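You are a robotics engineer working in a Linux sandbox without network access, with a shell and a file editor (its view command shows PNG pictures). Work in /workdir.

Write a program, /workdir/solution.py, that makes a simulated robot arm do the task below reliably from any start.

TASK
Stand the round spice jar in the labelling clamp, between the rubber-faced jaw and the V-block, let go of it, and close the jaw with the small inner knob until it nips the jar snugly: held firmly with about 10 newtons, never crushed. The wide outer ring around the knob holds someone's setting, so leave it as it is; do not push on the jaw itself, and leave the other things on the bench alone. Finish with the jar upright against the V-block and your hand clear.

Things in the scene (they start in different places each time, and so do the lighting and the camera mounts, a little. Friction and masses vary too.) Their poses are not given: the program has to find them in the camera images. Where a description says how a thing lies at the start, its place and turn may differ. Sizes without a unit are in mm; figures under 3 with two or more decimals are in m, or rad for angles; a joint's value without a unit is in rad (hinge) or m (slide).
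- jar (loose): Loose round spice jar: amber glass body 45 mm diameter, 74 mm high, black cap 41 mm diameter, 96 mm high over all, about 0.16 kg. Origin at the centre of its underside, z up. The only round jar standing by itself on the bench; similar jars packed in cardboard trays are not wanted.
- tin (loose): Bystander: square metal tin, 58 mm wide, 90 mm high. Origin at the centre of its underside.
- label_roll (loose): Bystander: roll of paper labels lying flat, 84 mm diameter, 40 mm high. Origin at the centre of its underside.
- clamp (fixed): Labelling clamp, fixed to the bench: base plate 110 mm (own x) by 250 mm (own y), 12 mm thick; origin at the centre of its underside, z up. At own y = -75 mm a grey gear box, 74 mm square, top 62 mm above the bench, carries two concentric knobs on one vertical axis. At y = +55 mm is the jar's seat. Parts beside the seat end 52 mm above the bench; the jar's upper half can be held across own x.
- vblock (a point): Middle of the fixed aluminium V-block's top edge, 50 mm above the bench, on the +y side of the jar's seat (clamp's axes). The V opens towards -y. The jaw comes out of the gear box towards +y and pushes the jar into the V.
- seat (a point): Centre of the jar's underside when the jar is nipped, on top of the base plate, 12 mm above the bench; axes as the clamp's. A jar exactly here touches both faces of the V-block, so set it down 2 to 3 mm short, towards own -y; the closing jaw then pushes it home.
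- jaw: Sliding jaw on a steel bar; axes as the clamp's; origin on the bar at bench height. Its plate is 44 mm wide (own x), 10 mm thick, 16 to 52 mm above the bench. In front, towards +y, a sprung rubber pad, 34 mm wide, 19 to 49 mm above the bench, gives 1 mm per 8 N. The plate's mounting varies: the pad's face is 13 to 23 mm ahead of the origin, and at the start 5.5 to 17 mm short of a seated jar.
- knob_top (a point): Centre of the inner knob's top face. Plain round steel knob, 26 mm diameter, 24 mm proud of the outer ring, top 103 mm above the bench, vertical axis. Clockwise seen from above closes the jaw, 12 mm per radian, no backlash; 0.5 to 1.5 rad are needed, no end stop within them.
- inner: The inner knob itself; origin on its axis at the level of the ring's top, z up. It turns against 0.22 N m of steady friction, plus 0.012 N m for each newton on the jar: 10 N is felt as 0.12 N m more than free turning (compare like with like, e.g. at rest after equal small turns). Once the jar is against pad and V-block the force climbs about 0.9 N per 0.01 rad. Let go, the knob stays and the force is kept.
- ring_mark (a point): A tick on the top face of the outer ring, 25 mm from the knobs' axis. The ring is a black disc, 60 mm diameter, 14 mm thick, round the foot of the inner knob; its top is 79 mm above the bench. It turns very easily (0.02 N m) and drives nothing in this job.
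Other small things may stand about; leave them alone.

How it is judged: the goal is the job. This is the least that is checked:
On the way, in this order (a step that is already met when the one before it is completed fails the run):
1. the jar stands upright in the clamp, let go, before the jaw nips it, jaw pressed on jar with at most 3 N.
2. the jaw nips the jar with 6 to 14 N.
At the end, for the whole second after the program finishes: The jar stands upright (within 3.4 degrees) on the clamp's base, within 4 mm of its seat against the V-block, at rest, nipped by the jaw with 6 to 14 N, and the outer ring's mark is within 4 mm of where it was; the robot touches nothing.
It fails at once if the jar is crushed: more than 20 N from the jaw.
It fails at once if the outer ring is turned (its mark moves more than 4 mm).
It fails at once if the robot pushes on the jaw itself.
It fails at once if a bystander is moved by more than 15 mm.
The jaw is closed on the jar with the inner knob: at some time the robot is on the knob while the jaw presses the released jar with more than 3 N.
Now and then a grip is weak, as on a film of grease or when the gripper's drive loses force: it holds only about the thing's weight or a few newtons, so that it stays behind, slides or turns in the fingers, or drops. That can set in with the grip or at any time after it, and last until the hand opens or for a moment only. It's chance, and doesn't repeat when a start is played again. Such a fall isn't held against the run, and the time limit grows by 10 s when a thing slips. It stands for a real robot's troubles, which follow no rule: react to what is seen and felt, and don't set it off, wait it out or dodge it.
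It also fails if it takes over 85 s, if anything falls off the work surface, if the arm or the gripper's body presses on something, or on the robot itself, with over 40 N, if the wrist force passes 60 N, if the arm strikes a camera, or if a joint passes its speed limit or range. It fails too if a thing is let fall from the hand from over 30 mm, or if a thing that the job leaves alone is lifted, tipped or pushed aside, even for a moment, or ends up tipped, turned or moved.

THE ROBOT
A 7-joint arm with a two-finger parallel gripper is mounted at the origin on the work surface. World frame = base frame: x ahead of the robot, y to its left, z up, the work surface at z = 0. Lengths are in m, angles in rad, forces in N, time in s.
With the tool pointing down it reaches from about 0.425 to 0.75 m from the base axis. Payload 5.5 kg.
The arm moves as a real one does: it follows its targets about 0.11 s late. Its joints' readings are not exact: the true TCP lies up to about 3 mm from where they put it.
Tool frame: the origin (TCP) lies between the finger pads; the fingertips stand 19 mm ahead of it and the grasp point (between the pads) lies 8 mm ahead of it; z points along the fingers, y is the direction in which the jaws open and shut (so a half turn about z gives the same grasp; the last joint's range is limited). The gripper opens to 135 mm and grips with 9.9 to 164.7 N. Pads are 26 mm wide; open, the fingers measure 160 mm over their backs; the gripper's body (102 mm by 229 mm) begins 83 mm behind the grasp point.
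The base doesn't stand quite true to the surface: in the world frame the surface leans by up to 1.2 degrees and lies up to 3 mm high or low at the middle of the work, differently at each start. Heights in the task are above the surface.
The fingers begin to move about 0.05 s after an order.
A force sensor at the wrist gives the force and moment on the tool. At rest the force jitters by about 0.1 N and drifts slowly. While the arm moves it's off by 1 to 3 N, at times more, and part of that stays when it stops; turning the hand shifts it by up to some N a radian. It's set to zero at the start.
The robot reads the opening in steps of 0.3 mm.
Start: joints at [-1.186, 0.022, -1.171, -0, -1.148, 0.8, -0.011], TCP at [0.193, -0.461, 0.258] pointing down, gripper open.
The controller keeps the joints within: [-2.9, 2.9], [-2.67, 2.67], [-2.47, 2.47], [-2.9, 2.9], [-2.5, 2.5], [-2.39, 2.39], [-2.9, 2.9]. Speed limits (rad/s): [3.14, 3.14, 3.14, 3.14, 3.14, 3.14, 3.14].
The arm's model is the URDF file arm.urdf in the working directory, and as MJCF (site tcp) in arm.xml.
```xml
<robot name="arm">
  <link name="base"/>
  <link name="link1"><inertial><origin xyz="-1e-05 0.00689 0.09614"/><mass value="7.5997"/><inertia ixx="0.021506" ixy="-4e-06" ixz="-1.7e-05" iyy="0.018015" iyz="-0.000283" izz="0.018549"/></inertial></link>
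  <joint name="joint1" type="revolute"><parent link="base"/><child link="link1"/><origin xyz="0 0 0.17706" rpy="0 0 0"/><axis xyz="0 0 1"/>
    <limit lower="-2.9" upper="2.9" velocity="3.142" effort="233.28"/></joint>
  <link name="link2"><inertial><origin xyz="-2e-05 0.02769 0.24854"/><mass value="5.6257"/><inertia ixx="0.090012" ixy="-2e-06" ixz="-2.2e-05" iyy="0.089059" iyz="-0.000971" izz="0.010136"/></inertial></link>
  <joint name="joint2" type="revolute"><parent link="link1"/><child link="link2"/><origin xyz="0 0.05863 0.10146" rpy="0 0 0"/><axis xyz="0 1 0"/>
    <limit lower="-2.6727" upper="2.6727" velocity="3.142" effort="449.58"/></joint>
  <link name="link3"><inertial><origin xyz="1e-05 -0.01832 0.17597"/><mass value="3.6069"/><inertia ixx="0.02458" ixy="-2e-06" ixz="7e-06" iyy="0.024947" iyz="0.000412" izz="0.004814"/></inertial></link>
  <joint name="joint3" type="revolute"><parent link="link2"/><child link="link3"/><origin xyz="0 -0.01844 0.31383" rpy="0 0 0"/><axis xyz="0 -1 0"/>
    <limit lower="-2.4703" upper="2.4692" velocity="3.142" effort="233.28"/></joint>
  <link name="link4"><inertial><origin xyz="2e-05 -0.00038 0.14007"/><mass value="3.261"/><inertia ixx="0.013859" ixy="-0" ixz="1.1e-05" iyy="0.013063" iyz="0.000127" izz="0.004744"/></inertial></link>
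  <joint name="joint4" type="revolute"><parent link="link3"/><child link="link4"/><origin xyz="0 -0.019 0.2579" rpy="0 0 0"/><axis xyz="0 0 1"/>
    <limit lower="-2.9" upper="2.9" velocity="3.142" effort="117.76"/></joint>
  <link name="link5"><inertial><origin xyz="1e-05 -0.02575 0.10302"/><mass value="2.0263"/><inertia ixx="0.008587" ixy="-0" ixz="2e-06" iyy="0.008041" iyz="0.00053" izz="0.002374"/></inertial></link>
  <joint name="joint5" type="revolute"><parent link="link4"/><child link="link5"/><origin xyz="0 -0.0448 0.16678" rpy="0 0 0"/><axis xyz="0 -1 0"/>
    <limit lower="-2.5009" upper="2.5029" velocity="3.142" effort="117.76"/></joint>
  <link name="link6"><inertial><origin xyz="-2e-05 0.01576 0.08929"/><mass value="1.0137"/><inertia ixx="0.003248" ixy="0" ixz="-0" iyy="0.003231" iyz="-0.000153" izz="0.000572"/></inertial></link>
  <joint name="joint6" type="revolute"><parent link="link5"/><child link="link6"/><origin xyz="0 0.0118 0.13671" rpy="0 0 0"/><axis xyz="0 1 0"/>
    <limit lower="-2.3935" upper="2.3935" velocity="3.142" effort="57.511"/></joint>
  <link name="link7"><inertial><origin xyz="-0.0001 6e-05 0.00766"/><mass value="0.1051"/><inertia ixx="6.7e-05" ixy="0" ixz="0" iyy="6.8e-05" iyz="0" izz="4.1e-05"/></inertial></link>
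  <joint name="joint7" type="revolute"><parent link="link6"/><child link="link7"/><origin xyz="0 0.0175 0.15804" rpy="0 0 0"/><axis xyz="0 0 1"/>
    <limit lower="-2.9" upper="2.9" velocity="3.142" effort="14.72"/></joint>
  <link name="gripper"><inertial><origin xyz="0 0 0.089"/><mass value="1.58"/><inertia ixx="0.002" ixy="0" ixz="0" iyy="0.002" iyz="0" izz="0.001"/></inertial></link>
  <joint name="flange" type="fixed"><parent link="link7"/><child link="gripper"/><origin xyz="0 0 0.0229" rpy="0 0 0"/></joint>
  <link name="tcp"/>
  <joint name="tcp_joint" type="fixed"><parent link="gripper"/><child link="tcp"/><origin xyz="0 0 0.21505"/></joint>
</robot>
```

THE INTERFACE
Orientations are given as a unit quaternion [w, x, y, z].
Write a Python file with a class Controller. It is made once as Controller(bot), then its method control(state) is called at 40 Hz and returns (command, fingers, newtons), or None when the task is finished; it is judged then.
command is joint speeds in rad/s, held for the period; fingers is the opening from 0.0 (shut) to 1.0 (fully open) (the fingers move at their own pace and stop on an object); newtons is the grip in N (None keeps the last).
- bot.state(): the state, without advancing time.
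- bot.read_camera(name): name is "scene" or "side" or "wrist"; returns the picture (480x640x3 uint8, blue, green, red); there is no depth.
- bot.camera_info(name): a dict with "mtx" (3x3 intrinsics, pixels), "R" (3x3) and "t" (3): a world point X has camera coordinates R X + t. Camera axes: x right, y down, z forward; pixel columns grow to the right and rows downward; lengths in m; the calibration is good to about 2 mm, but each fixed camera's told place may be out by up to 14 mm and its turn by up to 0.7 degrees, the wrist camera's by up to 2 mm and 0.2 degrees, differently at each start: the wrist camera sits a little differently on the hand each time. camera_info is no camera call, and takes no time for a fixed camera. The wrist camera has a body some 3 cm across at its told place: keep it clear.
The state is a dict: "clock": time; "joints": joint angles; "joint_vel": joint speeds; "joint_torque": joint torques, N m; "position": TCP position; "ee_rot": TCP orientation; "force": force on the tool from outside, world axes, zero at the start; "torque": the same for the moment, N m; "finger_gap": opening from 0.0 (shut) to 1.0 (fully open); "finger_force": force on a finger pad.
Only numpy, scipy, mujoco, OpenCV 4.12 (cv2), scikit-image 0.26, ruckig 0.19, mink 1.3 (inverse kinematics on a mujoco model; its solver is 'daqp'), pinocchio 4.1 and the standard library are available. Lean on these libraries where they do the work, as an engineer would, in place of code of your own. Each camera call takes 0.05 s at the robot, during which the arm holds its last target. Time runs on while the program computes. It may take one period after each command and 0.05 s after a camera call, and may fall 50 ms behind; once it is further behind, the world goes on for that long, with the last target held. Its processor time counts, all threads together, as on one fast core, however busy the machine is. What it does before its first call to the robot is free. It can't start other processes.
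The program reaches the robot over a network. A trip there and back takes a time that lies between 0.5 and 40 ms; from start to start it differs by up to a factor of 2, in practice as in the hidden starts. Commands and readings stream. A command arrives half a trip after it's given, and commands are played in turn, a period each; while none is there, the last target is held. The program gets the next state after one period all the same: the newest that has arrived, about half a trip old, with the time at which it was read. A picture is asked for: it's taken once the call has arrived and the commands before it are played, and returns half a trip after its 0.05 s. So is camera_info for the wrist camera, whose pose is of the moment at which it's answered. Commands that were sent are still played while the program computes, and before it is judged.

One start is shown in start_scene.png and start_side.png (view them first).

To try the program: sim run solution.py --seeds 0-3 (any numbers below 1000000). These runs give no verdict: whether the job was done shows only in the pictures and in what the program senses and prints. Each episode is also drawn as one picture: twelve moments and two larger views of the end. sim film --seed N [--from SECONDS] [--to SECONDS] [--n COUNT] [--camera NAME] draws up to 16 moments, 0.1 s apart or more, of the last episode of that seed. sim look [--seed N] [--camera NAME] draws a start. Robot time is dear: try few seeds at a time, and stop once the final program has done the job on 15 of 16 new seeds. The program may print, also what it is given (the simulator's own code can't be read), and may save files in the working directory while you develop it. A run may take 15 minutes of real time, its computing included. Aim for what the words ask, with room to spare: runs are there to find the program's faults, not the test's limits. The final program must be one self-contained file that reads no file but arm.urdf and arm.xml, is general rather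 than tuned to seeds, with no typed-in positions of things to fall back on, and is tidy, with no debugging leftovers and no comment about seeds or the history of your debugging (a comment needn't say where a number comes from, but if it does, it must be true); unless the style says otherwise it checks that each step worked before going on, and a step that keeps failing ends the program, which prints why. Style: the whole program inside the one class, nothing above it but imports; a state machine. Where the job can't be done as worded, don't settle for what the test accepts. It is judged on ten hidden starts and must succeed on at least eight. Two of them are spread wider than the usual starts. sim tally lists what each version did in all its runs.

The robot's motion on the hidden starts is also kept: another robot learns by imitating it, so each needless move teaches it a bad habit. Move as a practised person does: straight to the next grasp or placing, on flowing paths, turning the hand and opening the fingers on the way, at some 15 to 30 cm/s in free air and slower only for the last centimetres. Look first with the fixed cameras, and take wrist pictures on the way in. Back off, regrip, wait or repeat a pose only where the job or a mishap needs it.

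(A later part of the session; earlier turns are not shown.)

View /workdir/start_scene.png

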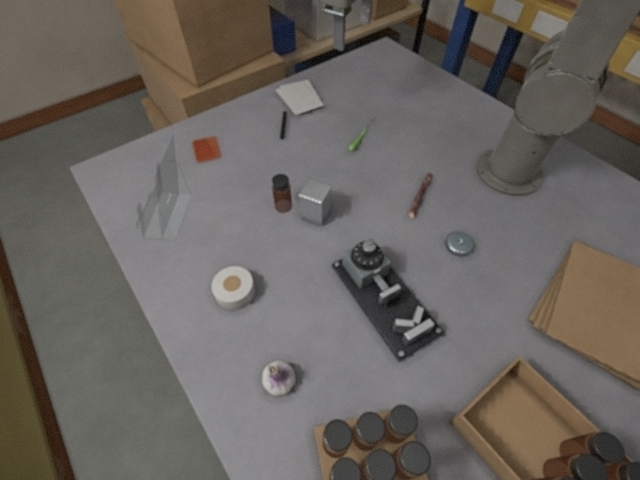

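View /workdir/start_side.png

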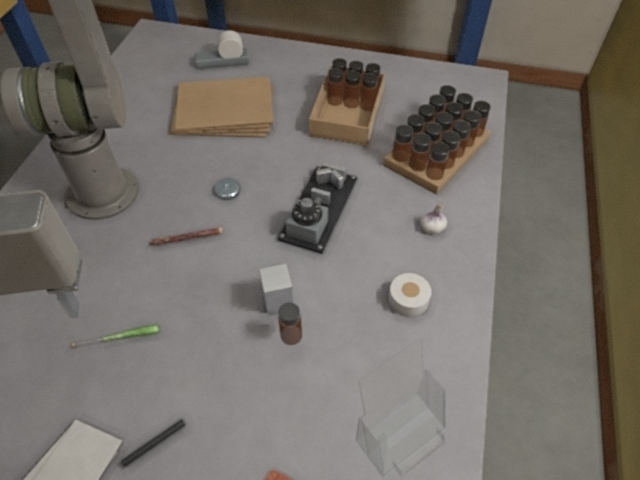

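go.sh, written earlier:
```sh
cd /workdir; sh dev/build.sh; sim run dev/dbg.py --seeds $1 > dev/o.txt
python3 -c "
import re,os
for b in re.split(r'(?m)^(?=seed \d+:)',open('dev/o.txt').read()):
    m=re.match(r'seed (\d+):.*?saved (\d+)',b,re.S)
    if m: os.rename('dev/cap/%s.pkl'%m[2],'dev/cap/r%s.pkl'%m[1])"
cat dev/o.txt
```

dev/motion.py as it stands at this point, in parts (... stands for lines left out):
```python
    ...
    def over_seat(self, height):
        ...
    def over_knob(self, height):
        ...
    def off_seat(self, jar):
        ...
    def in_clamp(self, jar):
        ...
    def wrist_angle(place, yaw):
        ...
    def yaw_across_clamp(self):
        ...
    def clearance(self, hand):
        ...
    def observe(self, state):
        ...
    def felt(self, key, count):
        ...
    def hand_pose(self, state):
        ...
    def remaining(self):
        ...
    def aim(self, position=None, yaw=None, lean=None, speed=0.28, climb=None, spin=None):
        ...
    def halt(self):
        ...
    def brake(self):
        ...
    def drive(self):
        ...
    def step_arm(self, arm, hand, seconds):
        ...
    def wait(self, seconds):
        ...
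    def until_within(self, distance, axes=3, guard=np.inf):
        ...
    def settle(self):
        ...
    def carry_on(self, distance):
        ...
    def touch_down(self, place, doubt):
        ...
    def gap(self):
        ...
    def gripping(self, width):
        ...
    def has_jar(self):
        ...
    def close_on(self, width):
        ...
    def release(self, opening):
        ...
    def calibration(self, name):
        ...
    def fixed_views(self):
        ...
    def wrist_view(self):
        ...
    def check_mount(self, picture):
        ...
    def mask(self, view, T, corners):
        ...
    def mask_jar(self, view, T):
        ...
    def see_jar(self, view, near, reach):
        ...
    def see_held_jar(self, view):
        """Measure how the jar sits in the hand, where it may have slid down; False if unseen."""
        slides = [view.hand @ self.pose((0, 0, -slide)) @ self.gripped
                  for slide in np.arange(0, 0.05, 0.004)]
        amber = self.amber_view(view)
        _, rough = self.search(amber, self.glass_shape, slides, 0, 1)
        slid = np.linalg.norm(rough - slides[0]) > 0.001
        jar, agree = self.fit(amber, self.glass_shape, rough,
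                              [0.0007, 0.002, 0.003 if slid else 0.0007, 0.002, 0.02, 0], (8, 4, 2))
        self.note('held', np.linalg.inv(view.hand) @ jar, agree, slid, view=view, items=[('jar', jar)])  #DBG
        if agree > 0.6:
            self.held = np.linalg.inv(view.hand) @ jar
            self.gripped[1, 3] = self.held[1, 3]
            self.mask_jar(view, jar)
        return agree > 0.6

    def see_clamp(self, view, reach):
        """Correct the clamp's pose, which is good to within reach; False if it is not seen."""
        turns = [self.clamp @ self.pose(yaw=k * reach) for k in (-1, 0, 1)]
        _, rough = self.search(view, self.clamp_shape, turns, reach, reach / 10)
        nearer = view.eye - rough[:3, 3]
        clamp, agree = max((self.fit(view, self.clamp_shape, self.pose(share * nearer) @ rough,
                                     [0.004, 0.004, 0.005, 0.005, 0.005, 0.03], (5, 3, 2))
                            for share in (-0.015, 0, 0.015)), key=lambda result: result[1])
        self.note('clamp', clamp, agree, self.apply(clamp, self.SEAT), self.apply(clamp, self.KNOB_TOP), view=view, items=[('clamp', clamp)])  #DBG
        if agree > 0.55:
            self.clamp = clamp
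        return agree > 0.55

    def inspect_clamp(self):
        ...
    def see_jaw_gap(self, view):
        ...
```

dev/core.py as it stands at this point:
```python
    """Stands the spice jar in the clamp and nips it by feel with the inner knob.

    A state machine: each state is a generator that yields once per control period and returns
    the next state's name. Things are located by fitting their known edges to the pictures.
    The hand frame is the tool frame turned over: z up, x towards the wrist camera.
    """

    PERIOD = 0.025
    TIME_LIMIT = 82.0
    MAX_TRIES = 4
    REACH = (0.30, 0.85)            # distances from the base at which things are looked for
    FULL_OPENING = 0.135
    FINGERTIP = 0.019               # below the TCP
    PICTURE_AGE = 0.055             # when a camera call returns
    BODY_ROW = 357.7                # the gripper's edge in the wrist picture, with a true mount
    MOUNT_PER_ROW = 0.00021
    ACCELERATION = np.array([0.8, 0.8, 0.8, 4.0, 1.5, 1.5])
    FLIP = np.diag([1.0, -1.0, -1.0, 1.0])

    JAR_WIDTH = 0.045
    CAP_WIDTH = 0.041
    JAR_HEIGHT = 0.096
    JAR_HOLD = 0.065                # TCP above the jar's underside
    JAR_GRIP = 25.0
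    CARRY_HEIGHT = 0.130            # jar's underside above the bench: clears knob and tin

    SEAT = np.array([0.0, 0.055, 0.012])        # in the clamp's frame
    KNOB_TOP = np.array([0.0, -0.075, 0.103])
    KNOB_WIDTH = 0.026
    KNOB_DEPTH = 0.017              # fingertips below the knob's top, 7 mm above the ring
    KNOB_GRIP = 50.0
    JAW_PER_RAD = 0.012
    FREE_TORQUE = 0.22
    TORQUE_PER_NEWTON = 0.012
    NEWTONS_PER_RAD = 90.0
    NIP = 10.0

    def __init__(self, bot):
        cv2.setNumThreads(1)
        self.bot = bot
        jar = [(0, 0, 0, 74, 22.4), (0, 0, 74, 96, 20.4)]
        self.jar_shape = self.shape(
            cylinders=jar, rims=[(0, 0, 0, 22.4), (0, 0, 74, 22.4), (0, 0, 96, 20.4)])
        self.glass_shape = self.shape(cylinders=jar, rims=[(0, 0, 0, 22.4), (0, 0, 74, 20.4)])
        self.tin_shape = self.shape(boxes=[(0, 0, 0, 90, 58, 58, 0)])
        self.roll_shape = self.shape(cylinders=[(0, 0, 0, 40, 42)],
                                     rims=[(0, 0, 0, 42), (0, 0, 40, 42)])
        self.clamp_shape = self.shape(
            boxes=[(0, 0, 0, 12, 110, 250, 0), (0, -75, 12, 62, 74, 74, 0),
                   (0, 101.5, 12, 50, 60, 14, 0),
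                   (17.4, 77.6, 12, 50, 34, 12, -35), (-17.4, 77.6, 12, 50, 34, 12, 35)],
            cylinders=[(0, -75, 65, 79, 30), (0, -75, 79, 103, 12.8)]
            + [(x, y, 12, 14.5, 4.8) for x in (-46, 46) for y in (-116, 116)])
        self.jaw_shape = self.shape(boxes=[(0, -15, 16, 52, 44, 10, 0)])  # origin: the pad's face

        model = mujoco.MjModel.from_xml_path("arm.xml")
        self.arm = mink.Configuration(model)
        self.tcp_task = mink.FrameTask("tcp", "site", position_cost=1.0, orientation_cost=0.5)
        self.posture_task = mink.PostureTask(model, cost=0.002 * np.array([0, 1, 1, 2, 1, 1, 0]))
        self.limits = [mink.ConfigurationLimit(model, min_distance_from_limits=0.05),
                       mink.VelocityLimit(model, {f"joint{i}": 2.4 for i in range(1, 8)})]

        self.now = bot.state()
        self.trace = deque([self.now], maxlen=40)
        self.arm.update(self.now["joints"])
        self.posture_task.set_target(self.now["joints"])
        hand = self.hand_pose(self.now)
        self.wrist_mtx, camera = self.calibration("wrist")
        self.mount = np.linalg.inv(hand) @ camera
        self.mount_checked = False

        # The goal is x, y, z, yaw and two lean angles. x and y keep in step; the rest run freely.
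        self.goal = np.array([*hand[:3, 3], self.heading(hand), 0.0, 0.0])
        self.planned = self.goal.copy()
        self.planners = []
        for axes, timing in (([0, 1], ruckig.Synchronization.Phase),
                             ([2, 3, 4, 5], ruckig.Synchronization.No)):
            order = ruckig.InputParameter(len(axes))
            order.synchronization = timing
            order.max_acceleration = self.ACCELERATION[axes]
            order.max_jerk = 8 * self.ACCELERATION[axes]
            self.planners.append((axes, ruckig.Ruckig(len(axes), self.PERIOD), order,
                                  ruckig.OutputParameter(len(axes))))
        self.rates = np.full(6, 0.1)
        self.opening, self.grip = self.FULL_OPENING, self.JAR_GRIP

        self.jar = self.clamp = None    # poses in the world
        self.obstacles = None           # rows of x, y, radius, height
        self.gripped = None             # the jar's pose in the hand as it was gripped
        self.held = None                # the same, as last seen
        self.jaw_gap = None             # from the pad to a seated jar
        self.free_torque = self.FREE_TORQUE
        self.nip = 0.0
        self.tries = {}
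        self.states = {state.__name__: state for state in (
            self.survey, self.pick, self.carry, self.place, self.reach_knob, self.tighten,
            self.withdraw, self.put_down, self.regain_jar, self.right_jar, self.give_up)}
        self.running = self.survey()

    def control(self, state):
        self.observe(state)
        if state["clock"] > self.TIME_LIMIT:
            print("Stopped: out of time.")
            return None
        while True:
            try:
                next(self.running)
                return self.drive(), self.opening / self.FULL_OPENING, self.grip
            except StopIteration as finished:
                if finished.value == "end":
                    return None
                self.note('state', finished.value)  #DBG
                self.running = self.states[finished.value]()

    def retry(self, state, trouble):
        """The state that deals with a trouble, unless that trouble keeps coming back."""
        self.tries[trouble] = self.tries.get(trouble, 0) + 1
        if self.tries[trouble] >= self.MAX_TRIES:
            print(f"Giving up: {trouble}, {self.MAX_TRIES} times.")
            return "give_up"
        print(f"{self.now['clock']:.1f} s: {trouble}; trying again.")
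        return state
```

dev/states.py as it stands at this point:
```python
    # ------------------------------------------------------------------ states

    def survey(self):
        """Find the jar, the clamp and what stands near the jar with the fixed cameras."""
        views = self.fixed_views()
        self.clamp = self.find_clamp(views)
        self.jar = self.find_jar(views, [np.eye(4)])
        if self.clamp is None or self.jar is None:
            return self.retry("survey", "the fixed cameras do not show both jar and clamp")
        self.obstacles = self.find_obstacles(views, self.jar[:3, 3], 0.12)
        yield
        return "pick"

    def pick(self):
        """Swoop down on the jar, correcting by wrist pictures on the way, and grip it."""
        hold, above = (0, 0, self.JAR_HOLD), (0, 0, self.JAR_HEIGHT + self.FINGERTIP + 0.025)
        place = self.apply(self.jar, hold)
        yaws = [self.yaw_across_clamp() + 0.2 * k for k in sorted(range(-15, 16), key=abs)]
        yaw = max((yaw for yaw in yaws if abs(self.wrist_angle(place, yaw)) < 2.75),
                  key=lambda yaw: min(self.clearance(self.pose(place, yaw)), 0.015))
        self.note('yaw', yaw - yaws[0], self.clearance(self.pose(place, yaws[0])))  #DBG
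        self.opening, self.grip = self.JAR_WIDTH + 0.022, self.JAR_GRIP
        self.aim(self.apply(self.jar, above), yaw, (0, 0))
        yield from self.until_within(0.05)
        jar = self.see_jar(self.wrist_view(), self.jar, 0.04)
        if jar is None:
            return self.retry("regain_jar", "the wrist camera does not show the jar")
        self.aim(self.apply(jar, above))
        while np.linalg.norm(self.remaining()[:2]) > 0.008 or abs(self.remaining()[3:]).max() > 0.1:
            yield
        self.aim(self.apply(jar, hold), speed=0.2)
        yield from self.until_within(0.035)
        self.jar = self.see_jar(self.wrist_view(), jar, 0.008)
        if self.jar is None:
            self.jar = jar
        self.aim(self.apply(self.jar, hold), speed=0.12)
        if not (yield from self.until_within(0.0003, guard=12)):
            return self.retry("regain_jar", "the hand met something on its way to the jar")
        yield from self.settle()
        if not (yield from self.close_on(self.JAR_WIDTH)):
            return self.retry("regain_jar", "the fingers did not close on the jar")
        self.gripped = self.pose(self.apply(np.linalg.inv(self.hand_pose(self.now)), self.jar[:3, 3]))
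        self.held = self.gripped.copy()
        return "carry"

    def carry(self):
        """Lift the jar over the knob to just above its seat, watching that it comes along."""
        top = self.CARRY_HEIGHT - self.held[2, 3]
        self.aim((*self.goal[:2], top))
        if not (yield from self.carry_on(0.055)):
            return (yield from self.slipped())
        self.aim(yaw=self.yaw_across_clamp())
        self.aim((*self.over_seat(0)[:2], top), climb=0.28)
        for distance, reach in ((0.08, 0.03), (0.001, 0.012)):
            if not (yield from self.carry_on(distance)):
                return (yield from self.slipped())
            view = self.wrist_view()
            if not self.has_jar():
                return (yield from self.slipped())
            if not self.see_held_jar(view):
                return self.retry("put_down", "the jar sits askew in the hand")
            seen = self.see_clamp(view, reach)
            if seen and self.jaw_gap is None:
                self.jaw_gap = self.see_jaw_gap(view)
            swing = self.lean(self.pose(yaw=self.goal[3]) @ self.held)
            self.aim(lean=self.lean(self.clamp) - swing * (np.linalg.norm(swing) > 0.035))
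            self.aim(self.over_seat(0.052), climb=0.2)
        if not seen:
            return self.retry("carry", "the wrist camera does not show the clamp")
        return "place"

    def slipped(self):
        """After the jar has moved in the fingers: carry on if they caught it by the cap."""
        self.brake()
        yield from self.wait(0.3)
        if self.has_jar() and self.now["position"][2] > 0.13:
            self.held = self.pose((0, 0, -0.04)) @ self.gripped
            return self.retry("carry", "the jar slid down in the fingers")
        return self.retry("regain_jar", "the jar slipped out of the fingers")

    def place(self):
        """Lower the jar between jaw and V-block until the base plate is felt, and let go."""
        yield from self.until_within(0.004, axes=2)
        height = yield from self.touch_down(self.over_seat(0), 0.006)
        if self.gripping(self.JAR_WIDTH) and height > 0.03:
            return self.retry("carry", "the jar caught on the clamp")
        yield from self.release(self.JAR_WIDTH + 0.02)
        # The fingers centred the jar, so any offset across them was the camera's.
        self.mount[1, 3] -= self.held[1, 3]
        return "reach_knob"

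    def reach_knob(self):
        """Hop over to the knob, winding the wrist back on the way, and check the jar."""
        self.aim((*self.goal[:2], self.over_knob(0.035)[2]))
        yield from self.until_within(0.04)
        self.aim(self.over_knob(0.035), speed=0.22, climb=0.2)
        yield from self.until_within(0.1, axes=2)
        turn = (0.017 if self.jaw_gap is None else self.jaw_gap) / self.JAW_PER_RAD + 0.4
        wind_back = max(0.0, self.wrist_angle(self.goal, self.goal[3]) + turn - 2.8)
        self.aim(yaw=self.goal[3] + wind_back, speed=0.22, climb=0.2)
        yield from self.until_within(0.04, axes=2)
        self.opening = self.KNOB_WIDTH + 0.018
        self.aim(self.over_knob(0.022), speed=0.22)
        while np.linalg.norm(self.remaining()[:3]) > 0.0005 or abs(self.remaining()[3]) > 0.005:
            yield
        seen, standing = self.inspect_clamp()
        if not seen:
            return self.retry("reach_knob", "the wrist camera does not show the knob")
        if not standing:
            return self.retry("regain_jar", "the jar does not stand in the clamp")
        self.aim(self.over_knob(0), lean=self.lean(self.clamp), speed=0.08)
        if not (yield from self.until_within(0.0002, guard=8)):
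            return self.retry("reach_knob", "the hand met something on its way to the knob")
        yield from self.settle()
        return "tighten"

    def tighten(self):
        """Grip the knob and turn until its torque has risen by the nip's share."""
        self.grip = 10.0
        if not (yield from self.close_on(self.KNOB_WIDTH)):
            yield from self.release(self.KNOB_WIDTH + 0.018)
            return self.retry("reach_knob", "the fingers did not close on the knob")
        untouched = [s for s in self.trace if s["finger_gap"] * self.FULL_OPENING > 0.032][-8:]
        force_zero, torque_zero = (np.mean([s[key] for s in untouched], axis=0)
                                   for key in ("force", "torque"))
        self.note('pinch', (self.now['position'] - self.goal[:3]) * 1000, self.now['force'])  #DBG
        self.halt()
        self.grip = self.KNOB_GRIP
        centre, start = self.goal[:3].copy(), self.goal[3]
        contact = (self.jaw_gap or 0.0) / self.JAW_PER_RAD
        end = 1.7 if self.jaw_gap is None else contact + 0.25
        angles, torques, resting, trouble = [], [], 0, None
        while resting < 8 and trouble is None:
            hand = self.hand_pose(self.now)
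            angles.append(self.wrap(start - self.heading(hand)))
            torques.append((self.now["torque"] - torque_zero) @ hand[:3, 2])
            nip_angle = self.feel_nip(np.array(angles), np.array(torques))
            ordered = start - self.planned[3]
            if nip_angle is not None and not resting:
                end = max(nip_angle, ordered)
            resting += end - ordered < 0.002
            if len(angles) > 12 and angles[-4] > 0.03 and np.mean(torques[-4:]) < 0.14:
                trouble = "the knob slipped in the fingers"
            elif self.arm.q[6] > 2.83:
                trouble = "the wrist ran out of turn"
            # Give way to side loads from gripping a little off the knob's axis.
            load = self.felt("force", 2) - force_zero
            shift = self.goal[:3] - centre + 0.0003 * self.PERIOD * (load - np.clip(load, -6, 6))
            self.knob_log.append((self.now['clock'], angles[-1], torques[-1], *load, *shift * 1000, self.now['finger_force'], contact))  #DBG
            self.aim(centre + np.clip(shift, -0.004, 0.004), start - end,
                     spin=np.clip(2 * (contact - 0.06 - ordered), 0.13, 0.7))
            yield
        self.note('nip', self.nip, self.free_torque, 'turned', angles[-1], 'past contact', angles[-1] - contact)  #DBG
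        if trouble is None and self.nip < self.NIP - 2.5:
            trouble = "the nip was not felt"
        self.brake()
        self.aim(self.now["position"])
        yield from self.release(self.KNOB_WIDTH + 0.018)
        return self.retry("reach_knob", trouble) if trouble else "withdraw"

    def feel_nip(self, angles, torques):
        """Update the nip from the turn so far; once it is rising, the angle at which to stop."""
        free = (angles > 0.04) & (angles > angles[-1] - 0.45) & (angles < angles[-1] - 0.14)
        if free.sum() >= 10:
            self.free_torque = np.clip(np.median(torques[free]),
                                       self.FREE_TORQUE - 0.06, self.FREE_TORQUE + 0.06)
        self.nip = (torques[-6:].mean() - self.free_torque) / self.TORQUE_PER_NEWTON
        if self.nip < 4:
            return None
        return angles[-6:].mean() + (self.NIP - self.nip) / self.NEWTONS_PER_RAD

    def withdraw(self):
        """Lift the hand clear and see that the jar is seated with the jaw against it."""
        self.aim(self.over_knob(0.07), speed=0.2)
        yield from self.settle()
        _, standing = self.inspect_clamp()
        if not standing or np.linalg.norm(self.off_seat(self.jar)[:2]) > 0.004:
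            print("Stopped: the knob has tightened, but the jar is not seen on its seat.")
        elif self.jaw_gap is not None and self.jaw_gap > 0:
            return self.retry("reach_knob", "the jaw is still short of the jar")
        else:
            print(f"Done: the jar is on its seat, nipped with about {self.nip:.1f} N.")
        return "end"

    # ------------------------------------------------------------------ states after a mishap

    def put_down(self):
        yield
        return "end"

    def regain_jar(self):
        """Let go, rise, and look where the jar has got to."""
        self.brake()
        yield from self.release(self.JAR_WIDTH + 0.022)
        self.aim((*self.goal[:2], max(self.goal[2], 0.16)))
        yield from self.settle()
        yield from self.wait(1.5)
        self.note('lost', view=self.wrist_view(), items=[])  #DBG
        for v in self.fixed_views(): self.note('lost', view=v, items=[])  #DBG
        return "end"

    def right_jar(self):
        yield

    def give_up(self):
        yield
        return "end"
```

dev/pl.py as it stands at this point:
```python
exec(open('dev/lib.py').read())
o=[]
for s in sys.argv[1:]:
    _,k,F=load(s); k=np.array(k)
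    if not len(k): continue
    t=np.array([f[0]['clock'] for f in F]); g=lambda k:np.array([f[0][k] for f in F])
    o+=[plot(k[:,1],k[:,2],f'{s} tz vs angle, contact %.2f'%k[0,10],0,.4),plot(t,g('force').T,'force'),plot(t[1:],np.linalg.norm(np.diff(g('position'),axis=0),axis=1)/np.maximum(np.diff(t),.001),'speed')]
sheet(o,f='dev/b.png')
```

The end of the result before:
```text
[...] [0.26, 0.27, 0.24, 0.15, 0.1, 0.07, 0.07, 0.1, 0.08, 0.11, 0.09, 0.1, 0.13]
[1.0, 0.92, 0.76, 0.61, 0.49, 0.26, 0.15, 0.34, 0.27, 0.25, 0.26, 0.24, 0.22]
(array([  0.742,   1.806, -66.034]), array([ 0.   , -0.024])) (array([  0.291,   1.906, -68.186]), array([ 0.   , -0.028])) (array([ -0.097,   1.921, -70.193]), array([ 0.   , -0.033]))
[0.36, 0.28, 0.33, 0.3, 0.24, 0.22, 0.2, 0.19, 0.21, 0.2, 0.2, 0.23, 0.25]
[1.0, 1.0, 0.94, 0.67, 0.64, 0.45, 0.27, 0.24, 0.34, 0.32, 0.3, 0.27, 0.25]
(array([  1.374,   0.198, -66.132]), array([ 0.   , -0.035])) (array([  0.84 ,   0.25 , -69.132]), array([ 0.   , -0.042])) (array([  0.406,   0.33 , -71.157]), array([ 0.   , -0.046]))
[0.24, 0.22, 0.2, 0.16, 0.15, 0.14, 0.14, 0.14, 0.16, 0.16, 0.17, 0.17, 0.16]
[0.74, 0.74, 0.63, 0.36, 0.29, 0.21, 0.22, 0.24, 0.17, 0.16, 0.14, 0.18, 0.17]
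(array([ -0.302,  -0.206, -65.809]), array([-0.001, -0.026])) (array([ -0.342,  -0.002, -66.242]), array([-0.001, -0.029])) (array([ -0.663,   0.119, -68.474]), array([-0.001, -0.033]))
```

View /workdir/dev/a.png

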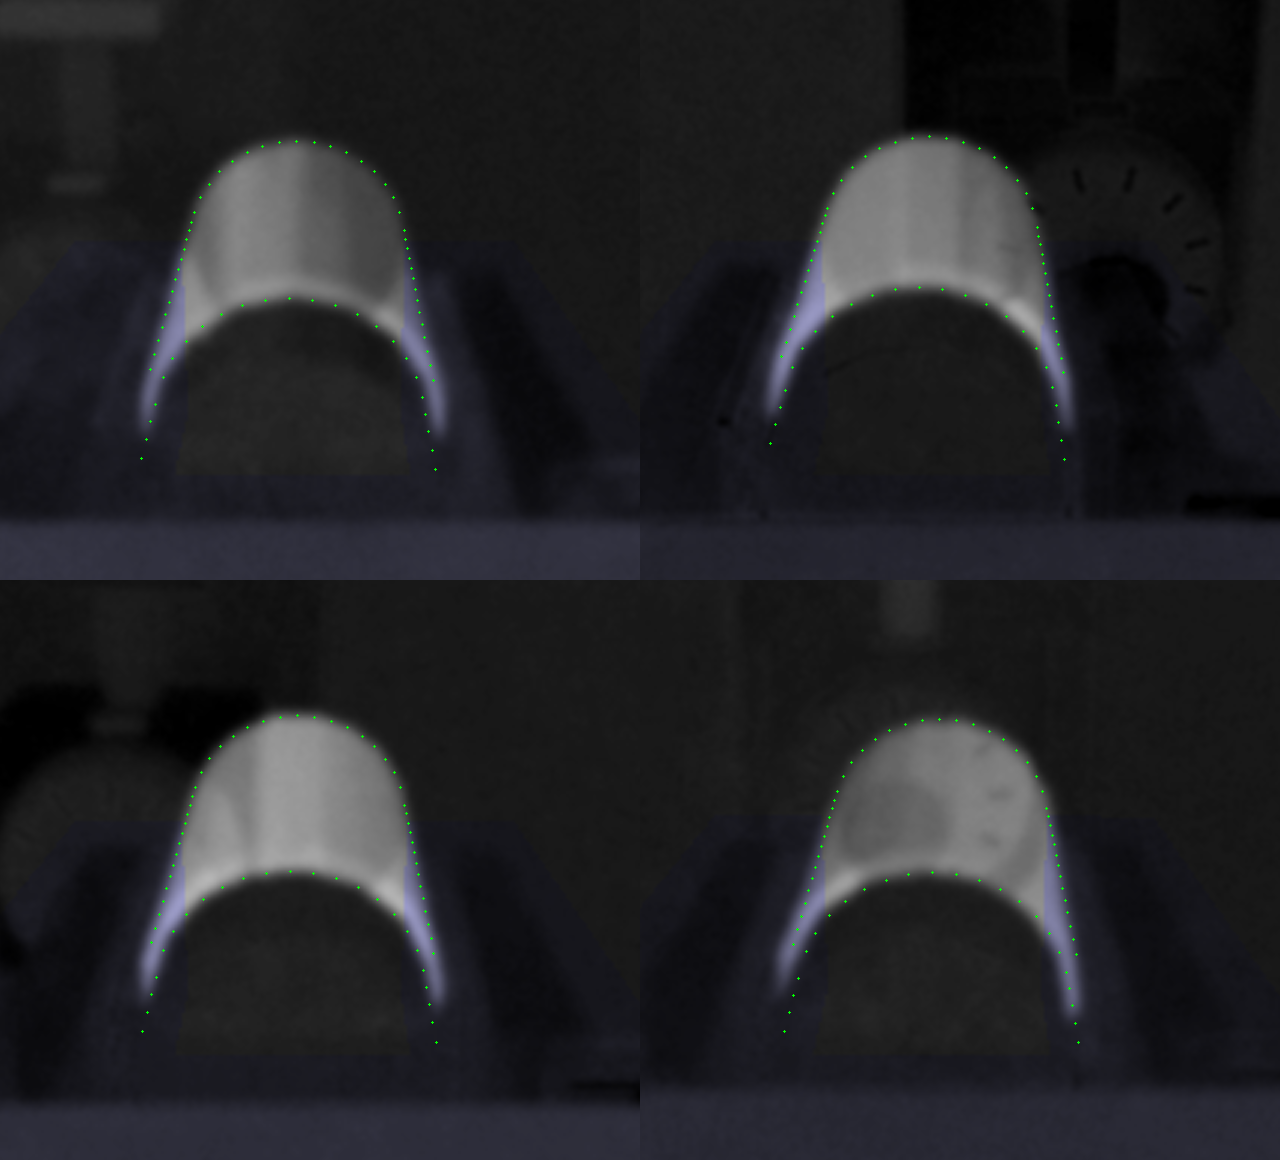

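```bash
cd /workdir; python3 - <<'E'
exec(open('dev/ed.py').read())
f='dev/motion.py'
between(f,"        slides = [","    def see_clamp",'''        amber = self.amber_view(view)
        for slide in np.arange(0, 0.05, 0.008):
            jar, agree = self.fit(amber, self.glass_shape,
                                  view.hand @ self.pose((0, 0, -slide)) @ self.gripped,
                                  [0.0005, 0.002, 0.001 + slide / 5, 0.01, 0.02, 0], (8, 4, 2))
            self.note('held', np.linalg.inv(view.hand) @ jar, agree, slide, view=view, items=[('jar', jar)])  #DBG
            if agree > 0.7:
                self.held = np.linalg.inv(view.hand) @ jar
                self.mask_jar(view, jar)
                return True
        return False

''')
sub('dev/core.py',"jar = [(0, 0, 0, 74, 22.4), (0, 0, 74, 96, 20.4)]","jar = [(0, 0, 0, 72, 22.4), (0, 0, 72, 96, 20.4)]")
sub('dev/core.py',"(0, 0, 74, 20.4)","(0, 0, 72, 20.4)")
sub('dev/states.py',"self.mount[1, 3] -= self.held[1, 3]","self.mount[1, 3] -= self.apply(self.held, (0, 0, self.JAR_HOLD))[1]")
sub('dev/states.py',"> 0.035))","> 0.045))")
E
sh dev/go.sh 0
```

```text
seed 0: ran (17.81 s, 0.44 s of it while the program computed)
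  peaks (forces smoothed over 0.04 s; joint_speed as a share of its limit): {'wrist_N': 14.27, 'joint_speed': 0.53}
  printed:
    0.52 state pick
    0.52 yaw 0.0 0.2086
    2.33 mount row 360.4291
    2.33 jar <[ 633.6 -284.6   -1.7] y0.000 l[ 0.008 -0.002]> 0.964 [ 0.323  -0.3652 -0.0137]
    3.07 jar <[ 633.2 -284.5   -3.8] y0.000 l[0.012 0.001]> 0.9823 [ 0.3225 -0.3652 -0.0158]
    3.82 state carry
    6.10 held <[  0.4   0.5 -65.4] y-0.000 l[ 0.007 -0.045]> 1.0 0.0
    6.10 clamp <[482.7 133.9  -0.5] y-0.445 l[ 0.001 -0.002]> 0.764 [0.5064 0.1835 0.0116] [0.4502 0.066  0.1024]
    6.10 jaw 0.0145 0.85
    6.79 held <[  0.6   0.5 -65.5] y-0.000 l[ 0.008 -0.048]> 0.9706 0.0
    6.79 clamp <[482.8 132.6   4.4] y-0.436 l[ 0.005 -0.001]> 0.8302 [0.506  0.1824 0.0166] [0.4511 0.0642 0.107 ]
    6.79 state place
    8.49 touch -0.0024 [ 0.4393 -9.8151  6.5558]
    8.64 state reach_knob
    10.40 clamp <[483.4 132.7   4.8] y-0.443 l[0.012 0.003]> 0.68 [0.507  0.1822 0.0174] [0.4516 0.0637 0.1071]
    10.40 jaw 0.0121 1.0
    10.40 jar <[508.  181.2  13.9] y-0.443 l[0.013 0.005]> 0.9027 [ 0.0013 -0.0005 -0.0034]
    11.00 state tighten
    11.32 pinch [ 0.3035 -0.504   0.5665] [-6.2179 -5.3029  4.6518]
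    15.45 nip 8.899 0.221 turned 1.144 past contact 0.1357
    15.60 state withdraw
    16.44 clamp <[483.7 133.1   4.5] y-0.441 l[0.015 0.001]> 0.8129 [0.5072 0.1827 0.0172] [0.4518 0.0637 0.1064]
    16.44 jaw -0.0017 1.0
    16.44 jar <[507.  183.8  13.5] y-0.441 l[0.015 0.   ]> 0.8257 [-0.0007  0.0009 -0.0037]
    Done: the jar is on its seat, nipped with about 8.9 N.
    saved 1799216099225045650
seed 0 drawn, picture: /workdir/pics/film_37_0.png
1 run
```

```bash
cd /workdir; python3 - <<'E'
exec(open('dev/lib.py').read())
N=load(0)[0]; Js=[n for n in N if n[0]=='jar']; Cs=[n for n in N if n[0]=='clamp']; o=[]
for n,cn in zip(Js[2:],Cs[2:]):
    v=view(n); T=cn[7][0][1]@c.pose(c.SEAT); T[:2,3]=n[7][0][1][:2,3]
    T,q=c.fit(v,c.jar_shape,T,[.003,.003,0,0,0,0]); print(c.apply(np.linalg.inv(cn[7][0][1]),T[:3,3])*1e3,q)
    for vv,sh in((v,c.jar_shape),(c.amber_view(v),c.glass_shape)):
        m=c.match_edges(vv,sh,T,3)
        for z in(0,72,74,96):
            k=abs(m.points[:,2]*1e3-z)<.01
            if k.sum():
                w=np.array([c.apply(np.linalg.inv(T),c.back_project(v,u,c.apply(T,p)[2]))*1e3 for p,u in zip(m.points[k],m.pixels[k])]); r=np.hypot(*w[:,:2].T); print(z,r.mean().round(2),r.round(1))
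    p=c.project(v,c.apply(T,(0,0,.06)))*5; o.append(cv2.getRectSubPix(draw(v,[('jar',T)],k=5),(800,700),tuple(p.tolist())))
sheet(o,2)
E
```

View /workdir/dev/a.png

```text
[ 0.673 53.749 12.015] 0.7699115044247787
0 22.36 [22.6 22.1 22.4 24.  22.3 22.6 22.3 22.5 22.1 21.9 22.4 22.  21.8 21.8 22.9 22.8 21.8]
74 22.27 [21.5 22.  22.1 22.1 23.5 22.2 22.5 22.5 22.5 22.6 22.6 22.5 22.2 22.6 22.3 22.3 22.1 22.  21.9 21.6 21.9 22.1 22.5]
96 19.94 [19.7 19.5 19.4 19.6 19.3 19.6 19.7 19.9 19.5 19.4 19.7 19.4 19.8 19.8 19.7 20.  19.9 20.5 20.4 20.1 20.2 20.2 20.3 20.  20.4 20.8 21.1 19.9 20.1 19.9 20.4 20.1 20.1
 20.  19.8 19.9 19.6]
0 22.29 [22.6 22.5 22.3 22.6 22.3 22.5 22.2 22.1 22.2 22.2 22.2 22.1 22.1 22.2 22.1 22.4 22.4]
72 20.09 [19.9 19.8 19.5 19.3 18.9 18.8 18.8 22.1 22.  22.  22.  19.1 19.5 19.5]
[-0.668 55.62  11.982] 0.8256880733944955
0 22.56 [22.2 23.6 23.6 22.  23.2 20.1 21.1 22.3 24.7 22.8 22.5 22.3 23.  22.4]
74 22.34 [21.2 23.9 22.1 22.2 22.  22.1 21.9 22.2 22.3 23.  22.3 22.2 22.2 22.3 22.6 22.4 22.5 22.3 22.7 22.4 22.2 22.5]
96 19.95 [19.9 20.8 20.3 20.2 19.9 20.  19.7 19.7 20.  19.7 19.5 19.6 19.6 19.4 20.2 18.8 19.1 19.2 19.2 19.5 19.6 19.9 20.5 21.1 20.9 20.2 19.8 19.9 20.6 20.4 20.1 20.4 20.
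 20.3 19.8 20.1 20.3]
0 21.91 [22.  20.8 20.4 20.3 21.  22.2 22.9 22.7 22.7 22.7 22.3 22.9]
72 19.54 [20.2 19.4 19.4 18.7 18.8 19.6 19.7 19.7 19.8 19.8 19.7 19.2 19.7 20. ]
```

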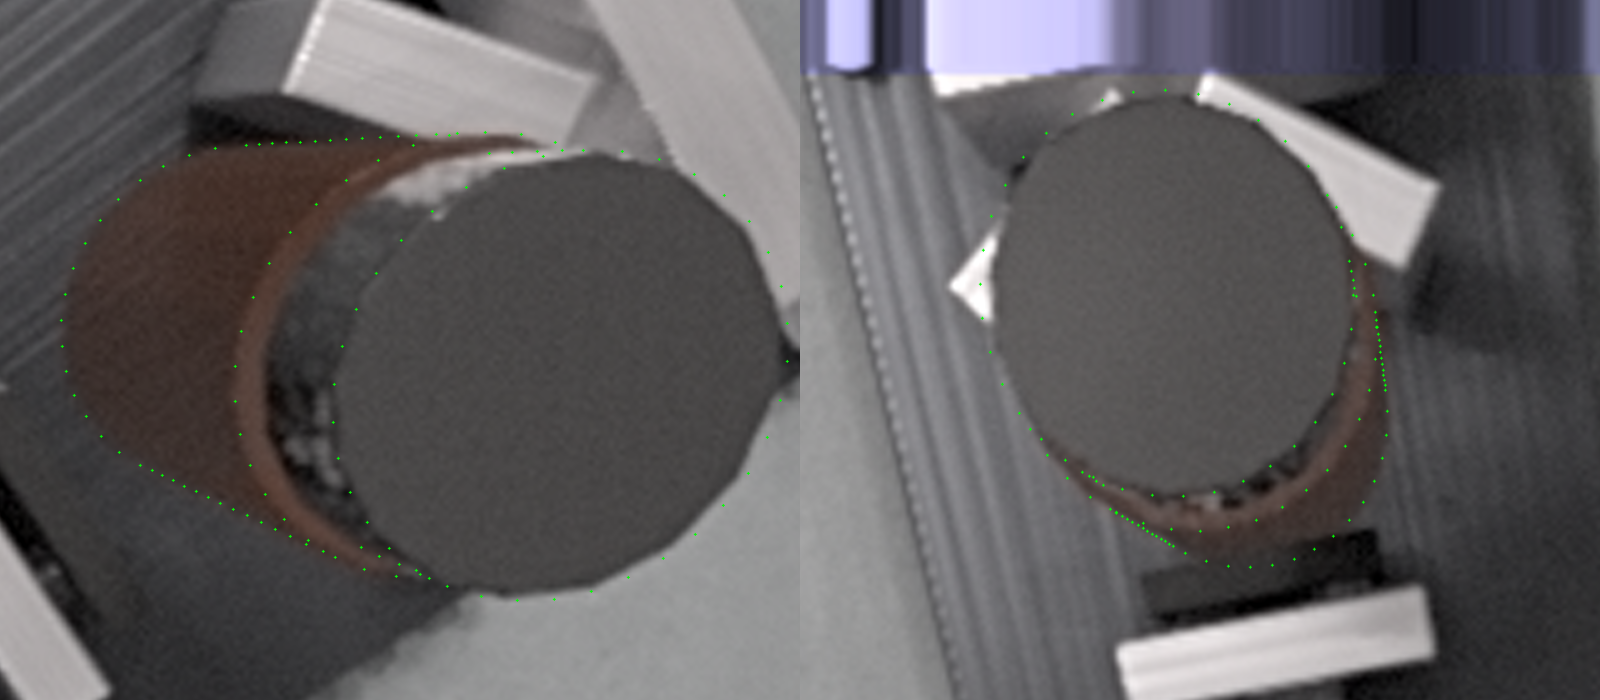

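```bash
cd /workdir; python3 - <<'E'
exec(open('dev/ed.py').read())
between('dev/core.py',"        jar = [","        self.tin_shape",'''        jar = [(0, 0, 0, 74, 22.3), (0, 0, 74, 96, 20)]
        self.jar_shape = self.shape(
            cylinders=jar, rims=[(0, 0, 0, 22.3), (0, 0, 74, 22.3), (0, 0, 96, 20)])
        self.glass_shape = self.shape(cylinders=jar, rims=[(0, 0, 0, 22.3), (0, 0, 75, 20)])
''')
E
sh dev/go.sh 0-3; python3 dev/pl.py 0 1 2 3
```

View /workdir/dev/b.png

```text
seed 0: ran (17.63 s, 0.44 s of it while the program computed)
  peaks (forces smoothed over 0.04 s; joint_speed as a share of its limit): {'wrist_N': 21.33, 'joint_speed': 0.53}
  printed:
    0.53 state pick
    0.53 yaw 0.0 0.2098
    2.33 mount row 360.4331
    2.33 jar <[ 633.4 -284.3    0.3] y0.000 l[ 0.009 -0.004]> 0.9189 [ 0.3226 -0.365  -0.0117]
    3.08 jar <[ 633.5 -284.    -1.8] y0.000 l[0.011 0.002]> 0.9286 [ 0.3226 -0.3647 -0.0138]
    3.83 state carry
    6.11 held <[  0.3   0.5 -65.5] y0.000 l[ 0.008 -0.022]> 1.0 0.0
    6.11 clamp <[482.7 133.9  -0.6] y-0.445 l[-0.    -0.002]> 0.7562 [0.5064 0.1835 0.0115] [0.4502 0.0662 0.1024]
    6.11 jaw 0.0147 0.85
    6.80 held <[  0.4   0.5 -65.6] y0.000 l[ 0.009 -0.023]> 1.0 0.0
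    6.80 clamp <[482.7 132.8   4.8] y-0.439 l[ 0.004 -0.001]> 0.8302 [0.506  0.1825 0.017 ] [0.4507 0.0645 0.1075]
    6.80 state place
    8.40 touch -0.0018 [-0.2268 -0.87    4.2745]
    8.55 state reach_knob
    10.31 clamp <[483.5 132.6   5.1] y-0.443 l[0.01  0.004]> 0.6316 [0.5071 0.1822 0.0175] [0.4517 0.0638 0.1075]
    10.31 jaw 0.0121 1.0
    10.31 jar <[507.8 180.9  16.1] y-0.443 l[0.013 0.003]> 0.9107 [ 0.0012 -0.0009 -0.0013]
    10.86 state tighten
    11.16 pinch [-0.033  -0.1011  0.714 ] [-13.0505 -10.2075  13.2454]
    15.26 nip 8.8247 0.227 turned 1.1443 past contact 0.1328
    15.41 state withdraw
    16.27 clamp <[483.4 133.    4.3] y-0.439 l[0.013 0.002]> 0.7597 [0.5068 0.1826 0.0169] [0.4518 0.0637 0.1065]
    16.27 jaw -0.0018 1.0
    16.27 jar <[506.8 183.5  15. ] y-0.439 l[0.013 0.004]> 0.8981 [-0.0004  0.0008 -0.0019]
    Done: the jar is on its seat, nipped with about 8.8 N.
    saved 1799216353378949978
seed 1: ran (17.17 s, 0.42 s of it while the program computed)
  peaks (forces smoothed over 0.04 s; joint_speed as a share of its limit): {'wrist_N': 22.93, 'joint_speed': 0.22}
  printed:
    0.50 state pick
    0.50 yaw 0.0 0.0529
    2.37 mount row 359.4134
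    2.37 jar <[ 628.6 -290.8   -0.2] y0.000 l[-0.002  0.004]> 0.9775 [-0.1605 -0.3348 -0.0122]
    3.01 jar <[ 627.  -291.    -0.9] y-0.000 l[-0.004  0.011]> 0.9369 [-0.162  -0.3344 -0.0129]
    3.76 state carry
    5.65 held <[  1.3   2.5 -66.8] y-0.000 l[ 0.011 -0.014]> 1.0 0.0
    5.65 clamp <[660.6  39.3   6.4] y0.409 l[-0.002  0.001]> 0.6287 [0.6387 0.0897 0.0183] [ 0.6906 -0.0294  0.1095]
    5.65 jaw 0.0149 0.85
    6.31 held <[  1.4   2.5 -66.8] y-0.000 l[ 0.012 -0.015]> 1.0 0.0
    6.31 clamp <[659.5  36.7  -0.8] y0.400 l[-0.002  0.004]> 0.8491 [0.6381 0.0874 0.0112] [ 0.6892 -0.0322  0.1022]
    6.31 state place
    7.88 touch -0.0005 [-0.9999 -0.0026  3.8772]
    8.03 state reach_knob
    9.32 clamp <[662.4  37.6  -2.1] y0.392 l[0.001 0.011]> 0.877 [0.6416 0.0884 0.0102] [ 0.6921 -0.0318  0.1005]
    9.32 jaw 0.0133 1.0
    9.32 jar <[642.6  86.6  10.4] y0.392 l[-0.001  0.013]> 0.9278 [ 0.0002 -0.0021  0.0002]
    9.97 state tighten
    10.29 pinch [ 0.771  -1.0343  1.1156] [-0.6271  4.2462  2.0467]
    14.79 nip 8.2998 0.2368 turned 1.2787 past contact 0.1695
    14.94 state withdraw
    15.80 clamp <[662.   38.   -1.4] y0.400 l[0.006 0.013]> 0.7814 [0.6407 0.0886 0.0112] [ 0.6925 -0.0317  0.1008]
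    15.80 jaw -0.0015 1.0
    15.80 jar <[639.8  89.3   9.4] y0.400 l[0.008 0.014]> 0.8772 [-0.0005  0.001  -0.0018]
    Done: the jar is on its seat, nipped with about 8.3 N.
    saved 1799216353098292520
seed 2: ran (16.79 s, 0.41 s of it while the program computed)
  peaks (forces smoothed over 0.04 s; joint_speed as a share of its limit): {'wrist_N': 32.73, 'joint_speed': 0.52}
  printed:
    0.50 state pick
    0.50 yaw 0.0 0.0259
    2.23 mount row 361.421
    2.23 jar <[ 578.8 -279.9   -5.3] y0.000 l[ 0.005 -0.006]> 0.8468 [ 0.1789 -0.3878 -0.0173]
    2.94 jar <[ 578.  -279.1   -4.3] y0.000 l[ 0.008 -0.004]> 0.9464 [ 0.1779 -0.3873 -0.0163]
    3.77 state carry
    5.83 held <[  0.7   0.2 -65.3] y0.000 l[ 0.001 -0.022]> 1.0 0.0
    5.83 clamp <[519.5  88.7   0.3] y-0.370 l[ 0.002 -0.002]> 0.7595 [0.5394 0.14   0.0124] [0.4922 0.0187 0.1032]
    5.83 jaw 0.0148 0.75
    6.52 held <[  0.9   0.1 -65.4] y-0.000 l[-0.    -0.025]> 1.0 0.0
    6.52 clamp <[517.8  85.9  -0.5] y-0.374 l[ 0.003 -0.001]> 0.8679 [0.5378 0.1371 0.0117] [0.4902 0.0159 0.1023]
    6.52 state place
    7.92 touch 0.0013 [-0.4551 -0.3226  3.3436]
    8.07 state reach_knob
    9.68 clamp <[519.6  86.6   1.1] y-0.377 l[ 0.01  -0.004]> 0.6391 [0.5398 0.1376 0.0137] [0.4915 0.0158 0.1032]
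    9.68 jaw 0.0146 1.0
    9.68 jar <[539.9 135.   12.7] y-0.377 l[ 0.015 -0.004]> 0.8661 [ 0.0011 -0.0023 -0.0009]
    10.22 state tighten
    10.50 pinch [ 0.1268 -0.2113  1.4539] [-17.1529  -6.7756  16.0031]
    14.45 nip 8.3623 0.2343 turned 1.2964 past contact 0.08
    14.60 state withdraw
    15.44 clamp <[519.8  86.6   0.7] y-0.375 l[ 0.016 -0.007]> 0.7749 [0.5398 0.1375 0.0136] [0.4916 0.0151 0.1024]
    15.44 jaw -0.0013 1.0
    15.44 jar <[540.  138.3  11.8] y-0.375 l[ 0.016 -0.011]> 0.8818 [-0.0001  0.0007 -0.0018]
    Done: the jar is on its seat, nipped with about 8.4 N.
    saved 1799216354825150313
seed 3: ran (17.31 s, 0.45 s of it while the program computed)
  peaks (forces smoothed over 0.04 s; joint_speed as a share of its limit): {'wrist_N': 33.89, 'joint_speed': 0.33}
  printed:
    0.48 state pick
    0.48 yaw 0.0 0.05
    2.17 mount row 356.4863
    2.17 jar <[ 564.  -258.1   -5.6] y0.000 l[ 0.005 -0.012]> 0.8727 [ 0.0066 -0.448  -0.0176]
    2.91 jar <[ 562.8 -258.4   -3.8] y-0.000 l[ 0.003 -0.018]> 0.9554 [ 0.0054 -0.4483 -0.0158]
    3.56 state carry
    5.72 held <[ -0.2  -0.4 -65.2] y-0.000 l[-0.012 -0.011]> 0.9697 0.0
    5.72 clamp <[519.3 141.4  -1.2] y0.067 l[ 0.003 -0.004]> 0.8514 [0.5156 0.1963 0.0109] [0.5239 0.0663 0.1016]
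    5.72 jaw 0.0129 1.0
    6.45 held <[ -0.1  -0.5 -65.2] y0.000 l[-0.013 -0.012]> 1.0 0.0
    6.45 clamp <[518.1 142.1  -3.4] y0.066 l[ 0.004 -0.007]> 0.8774 [0.5143 0.1969 0.0088] [0.5223 0.0668 0.0994]
    6.45 state place
    7.95 touch 0.0009 [-1.0927 -0.2017  4.351 ]
    8.10 state reach_knob
    9.44 clamp <[520.1 141.8  -3.9] y0.062 l[ 0.007 -0.012]> 0.7581 [0.5165 0.1966 0.0084] [0.5236 0.0661 0.0986]
    9.44 jaw 0.0118 1.0
    9.44 jar <[516.9 195.6   8.7] y0.062 l[ 0.006 -0.014]> 0.9118 [ 0.0003 -0.0009  0.0003]
    10.07 state tighten
    10.37 pinch [ 0.1781 -0.123   0.9405] [-12.7498  -6.3395  12.0458]
    14.94 nip 9.2478 0.232 turned 1.1875 past contact 0.2027
    15.09 state withdraw
    15.95 clamp <[520.7 142.8  -2. ] y0.068 l[ 0.011 -0.018]> 0.69 [0.5168 0.1976 0.0105] [0.524  0.0668 0.1002]
    15.95 jaw -0.0018 1.0
    15.95 jar <[516.2 198.2   9.3] y0.068 l[ 0.012 -0.018]> 0.8772 [-0.0005  0.0006 -0.0012]
    Done: the jar is on its seat, nipped with about 9.2 N.
    saved 1799216353912572013
seed 0 drawn, picture: /workdir/pics/film_41_0.png
seed 1 drawn, picture: /workdir/pics/film_41_1.png
seed 2 drawn, picture: /workdir/pics/film_41_2.png
seed 3 drawn, picture: /workdir/pics/film_41_3.png
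4 run
```

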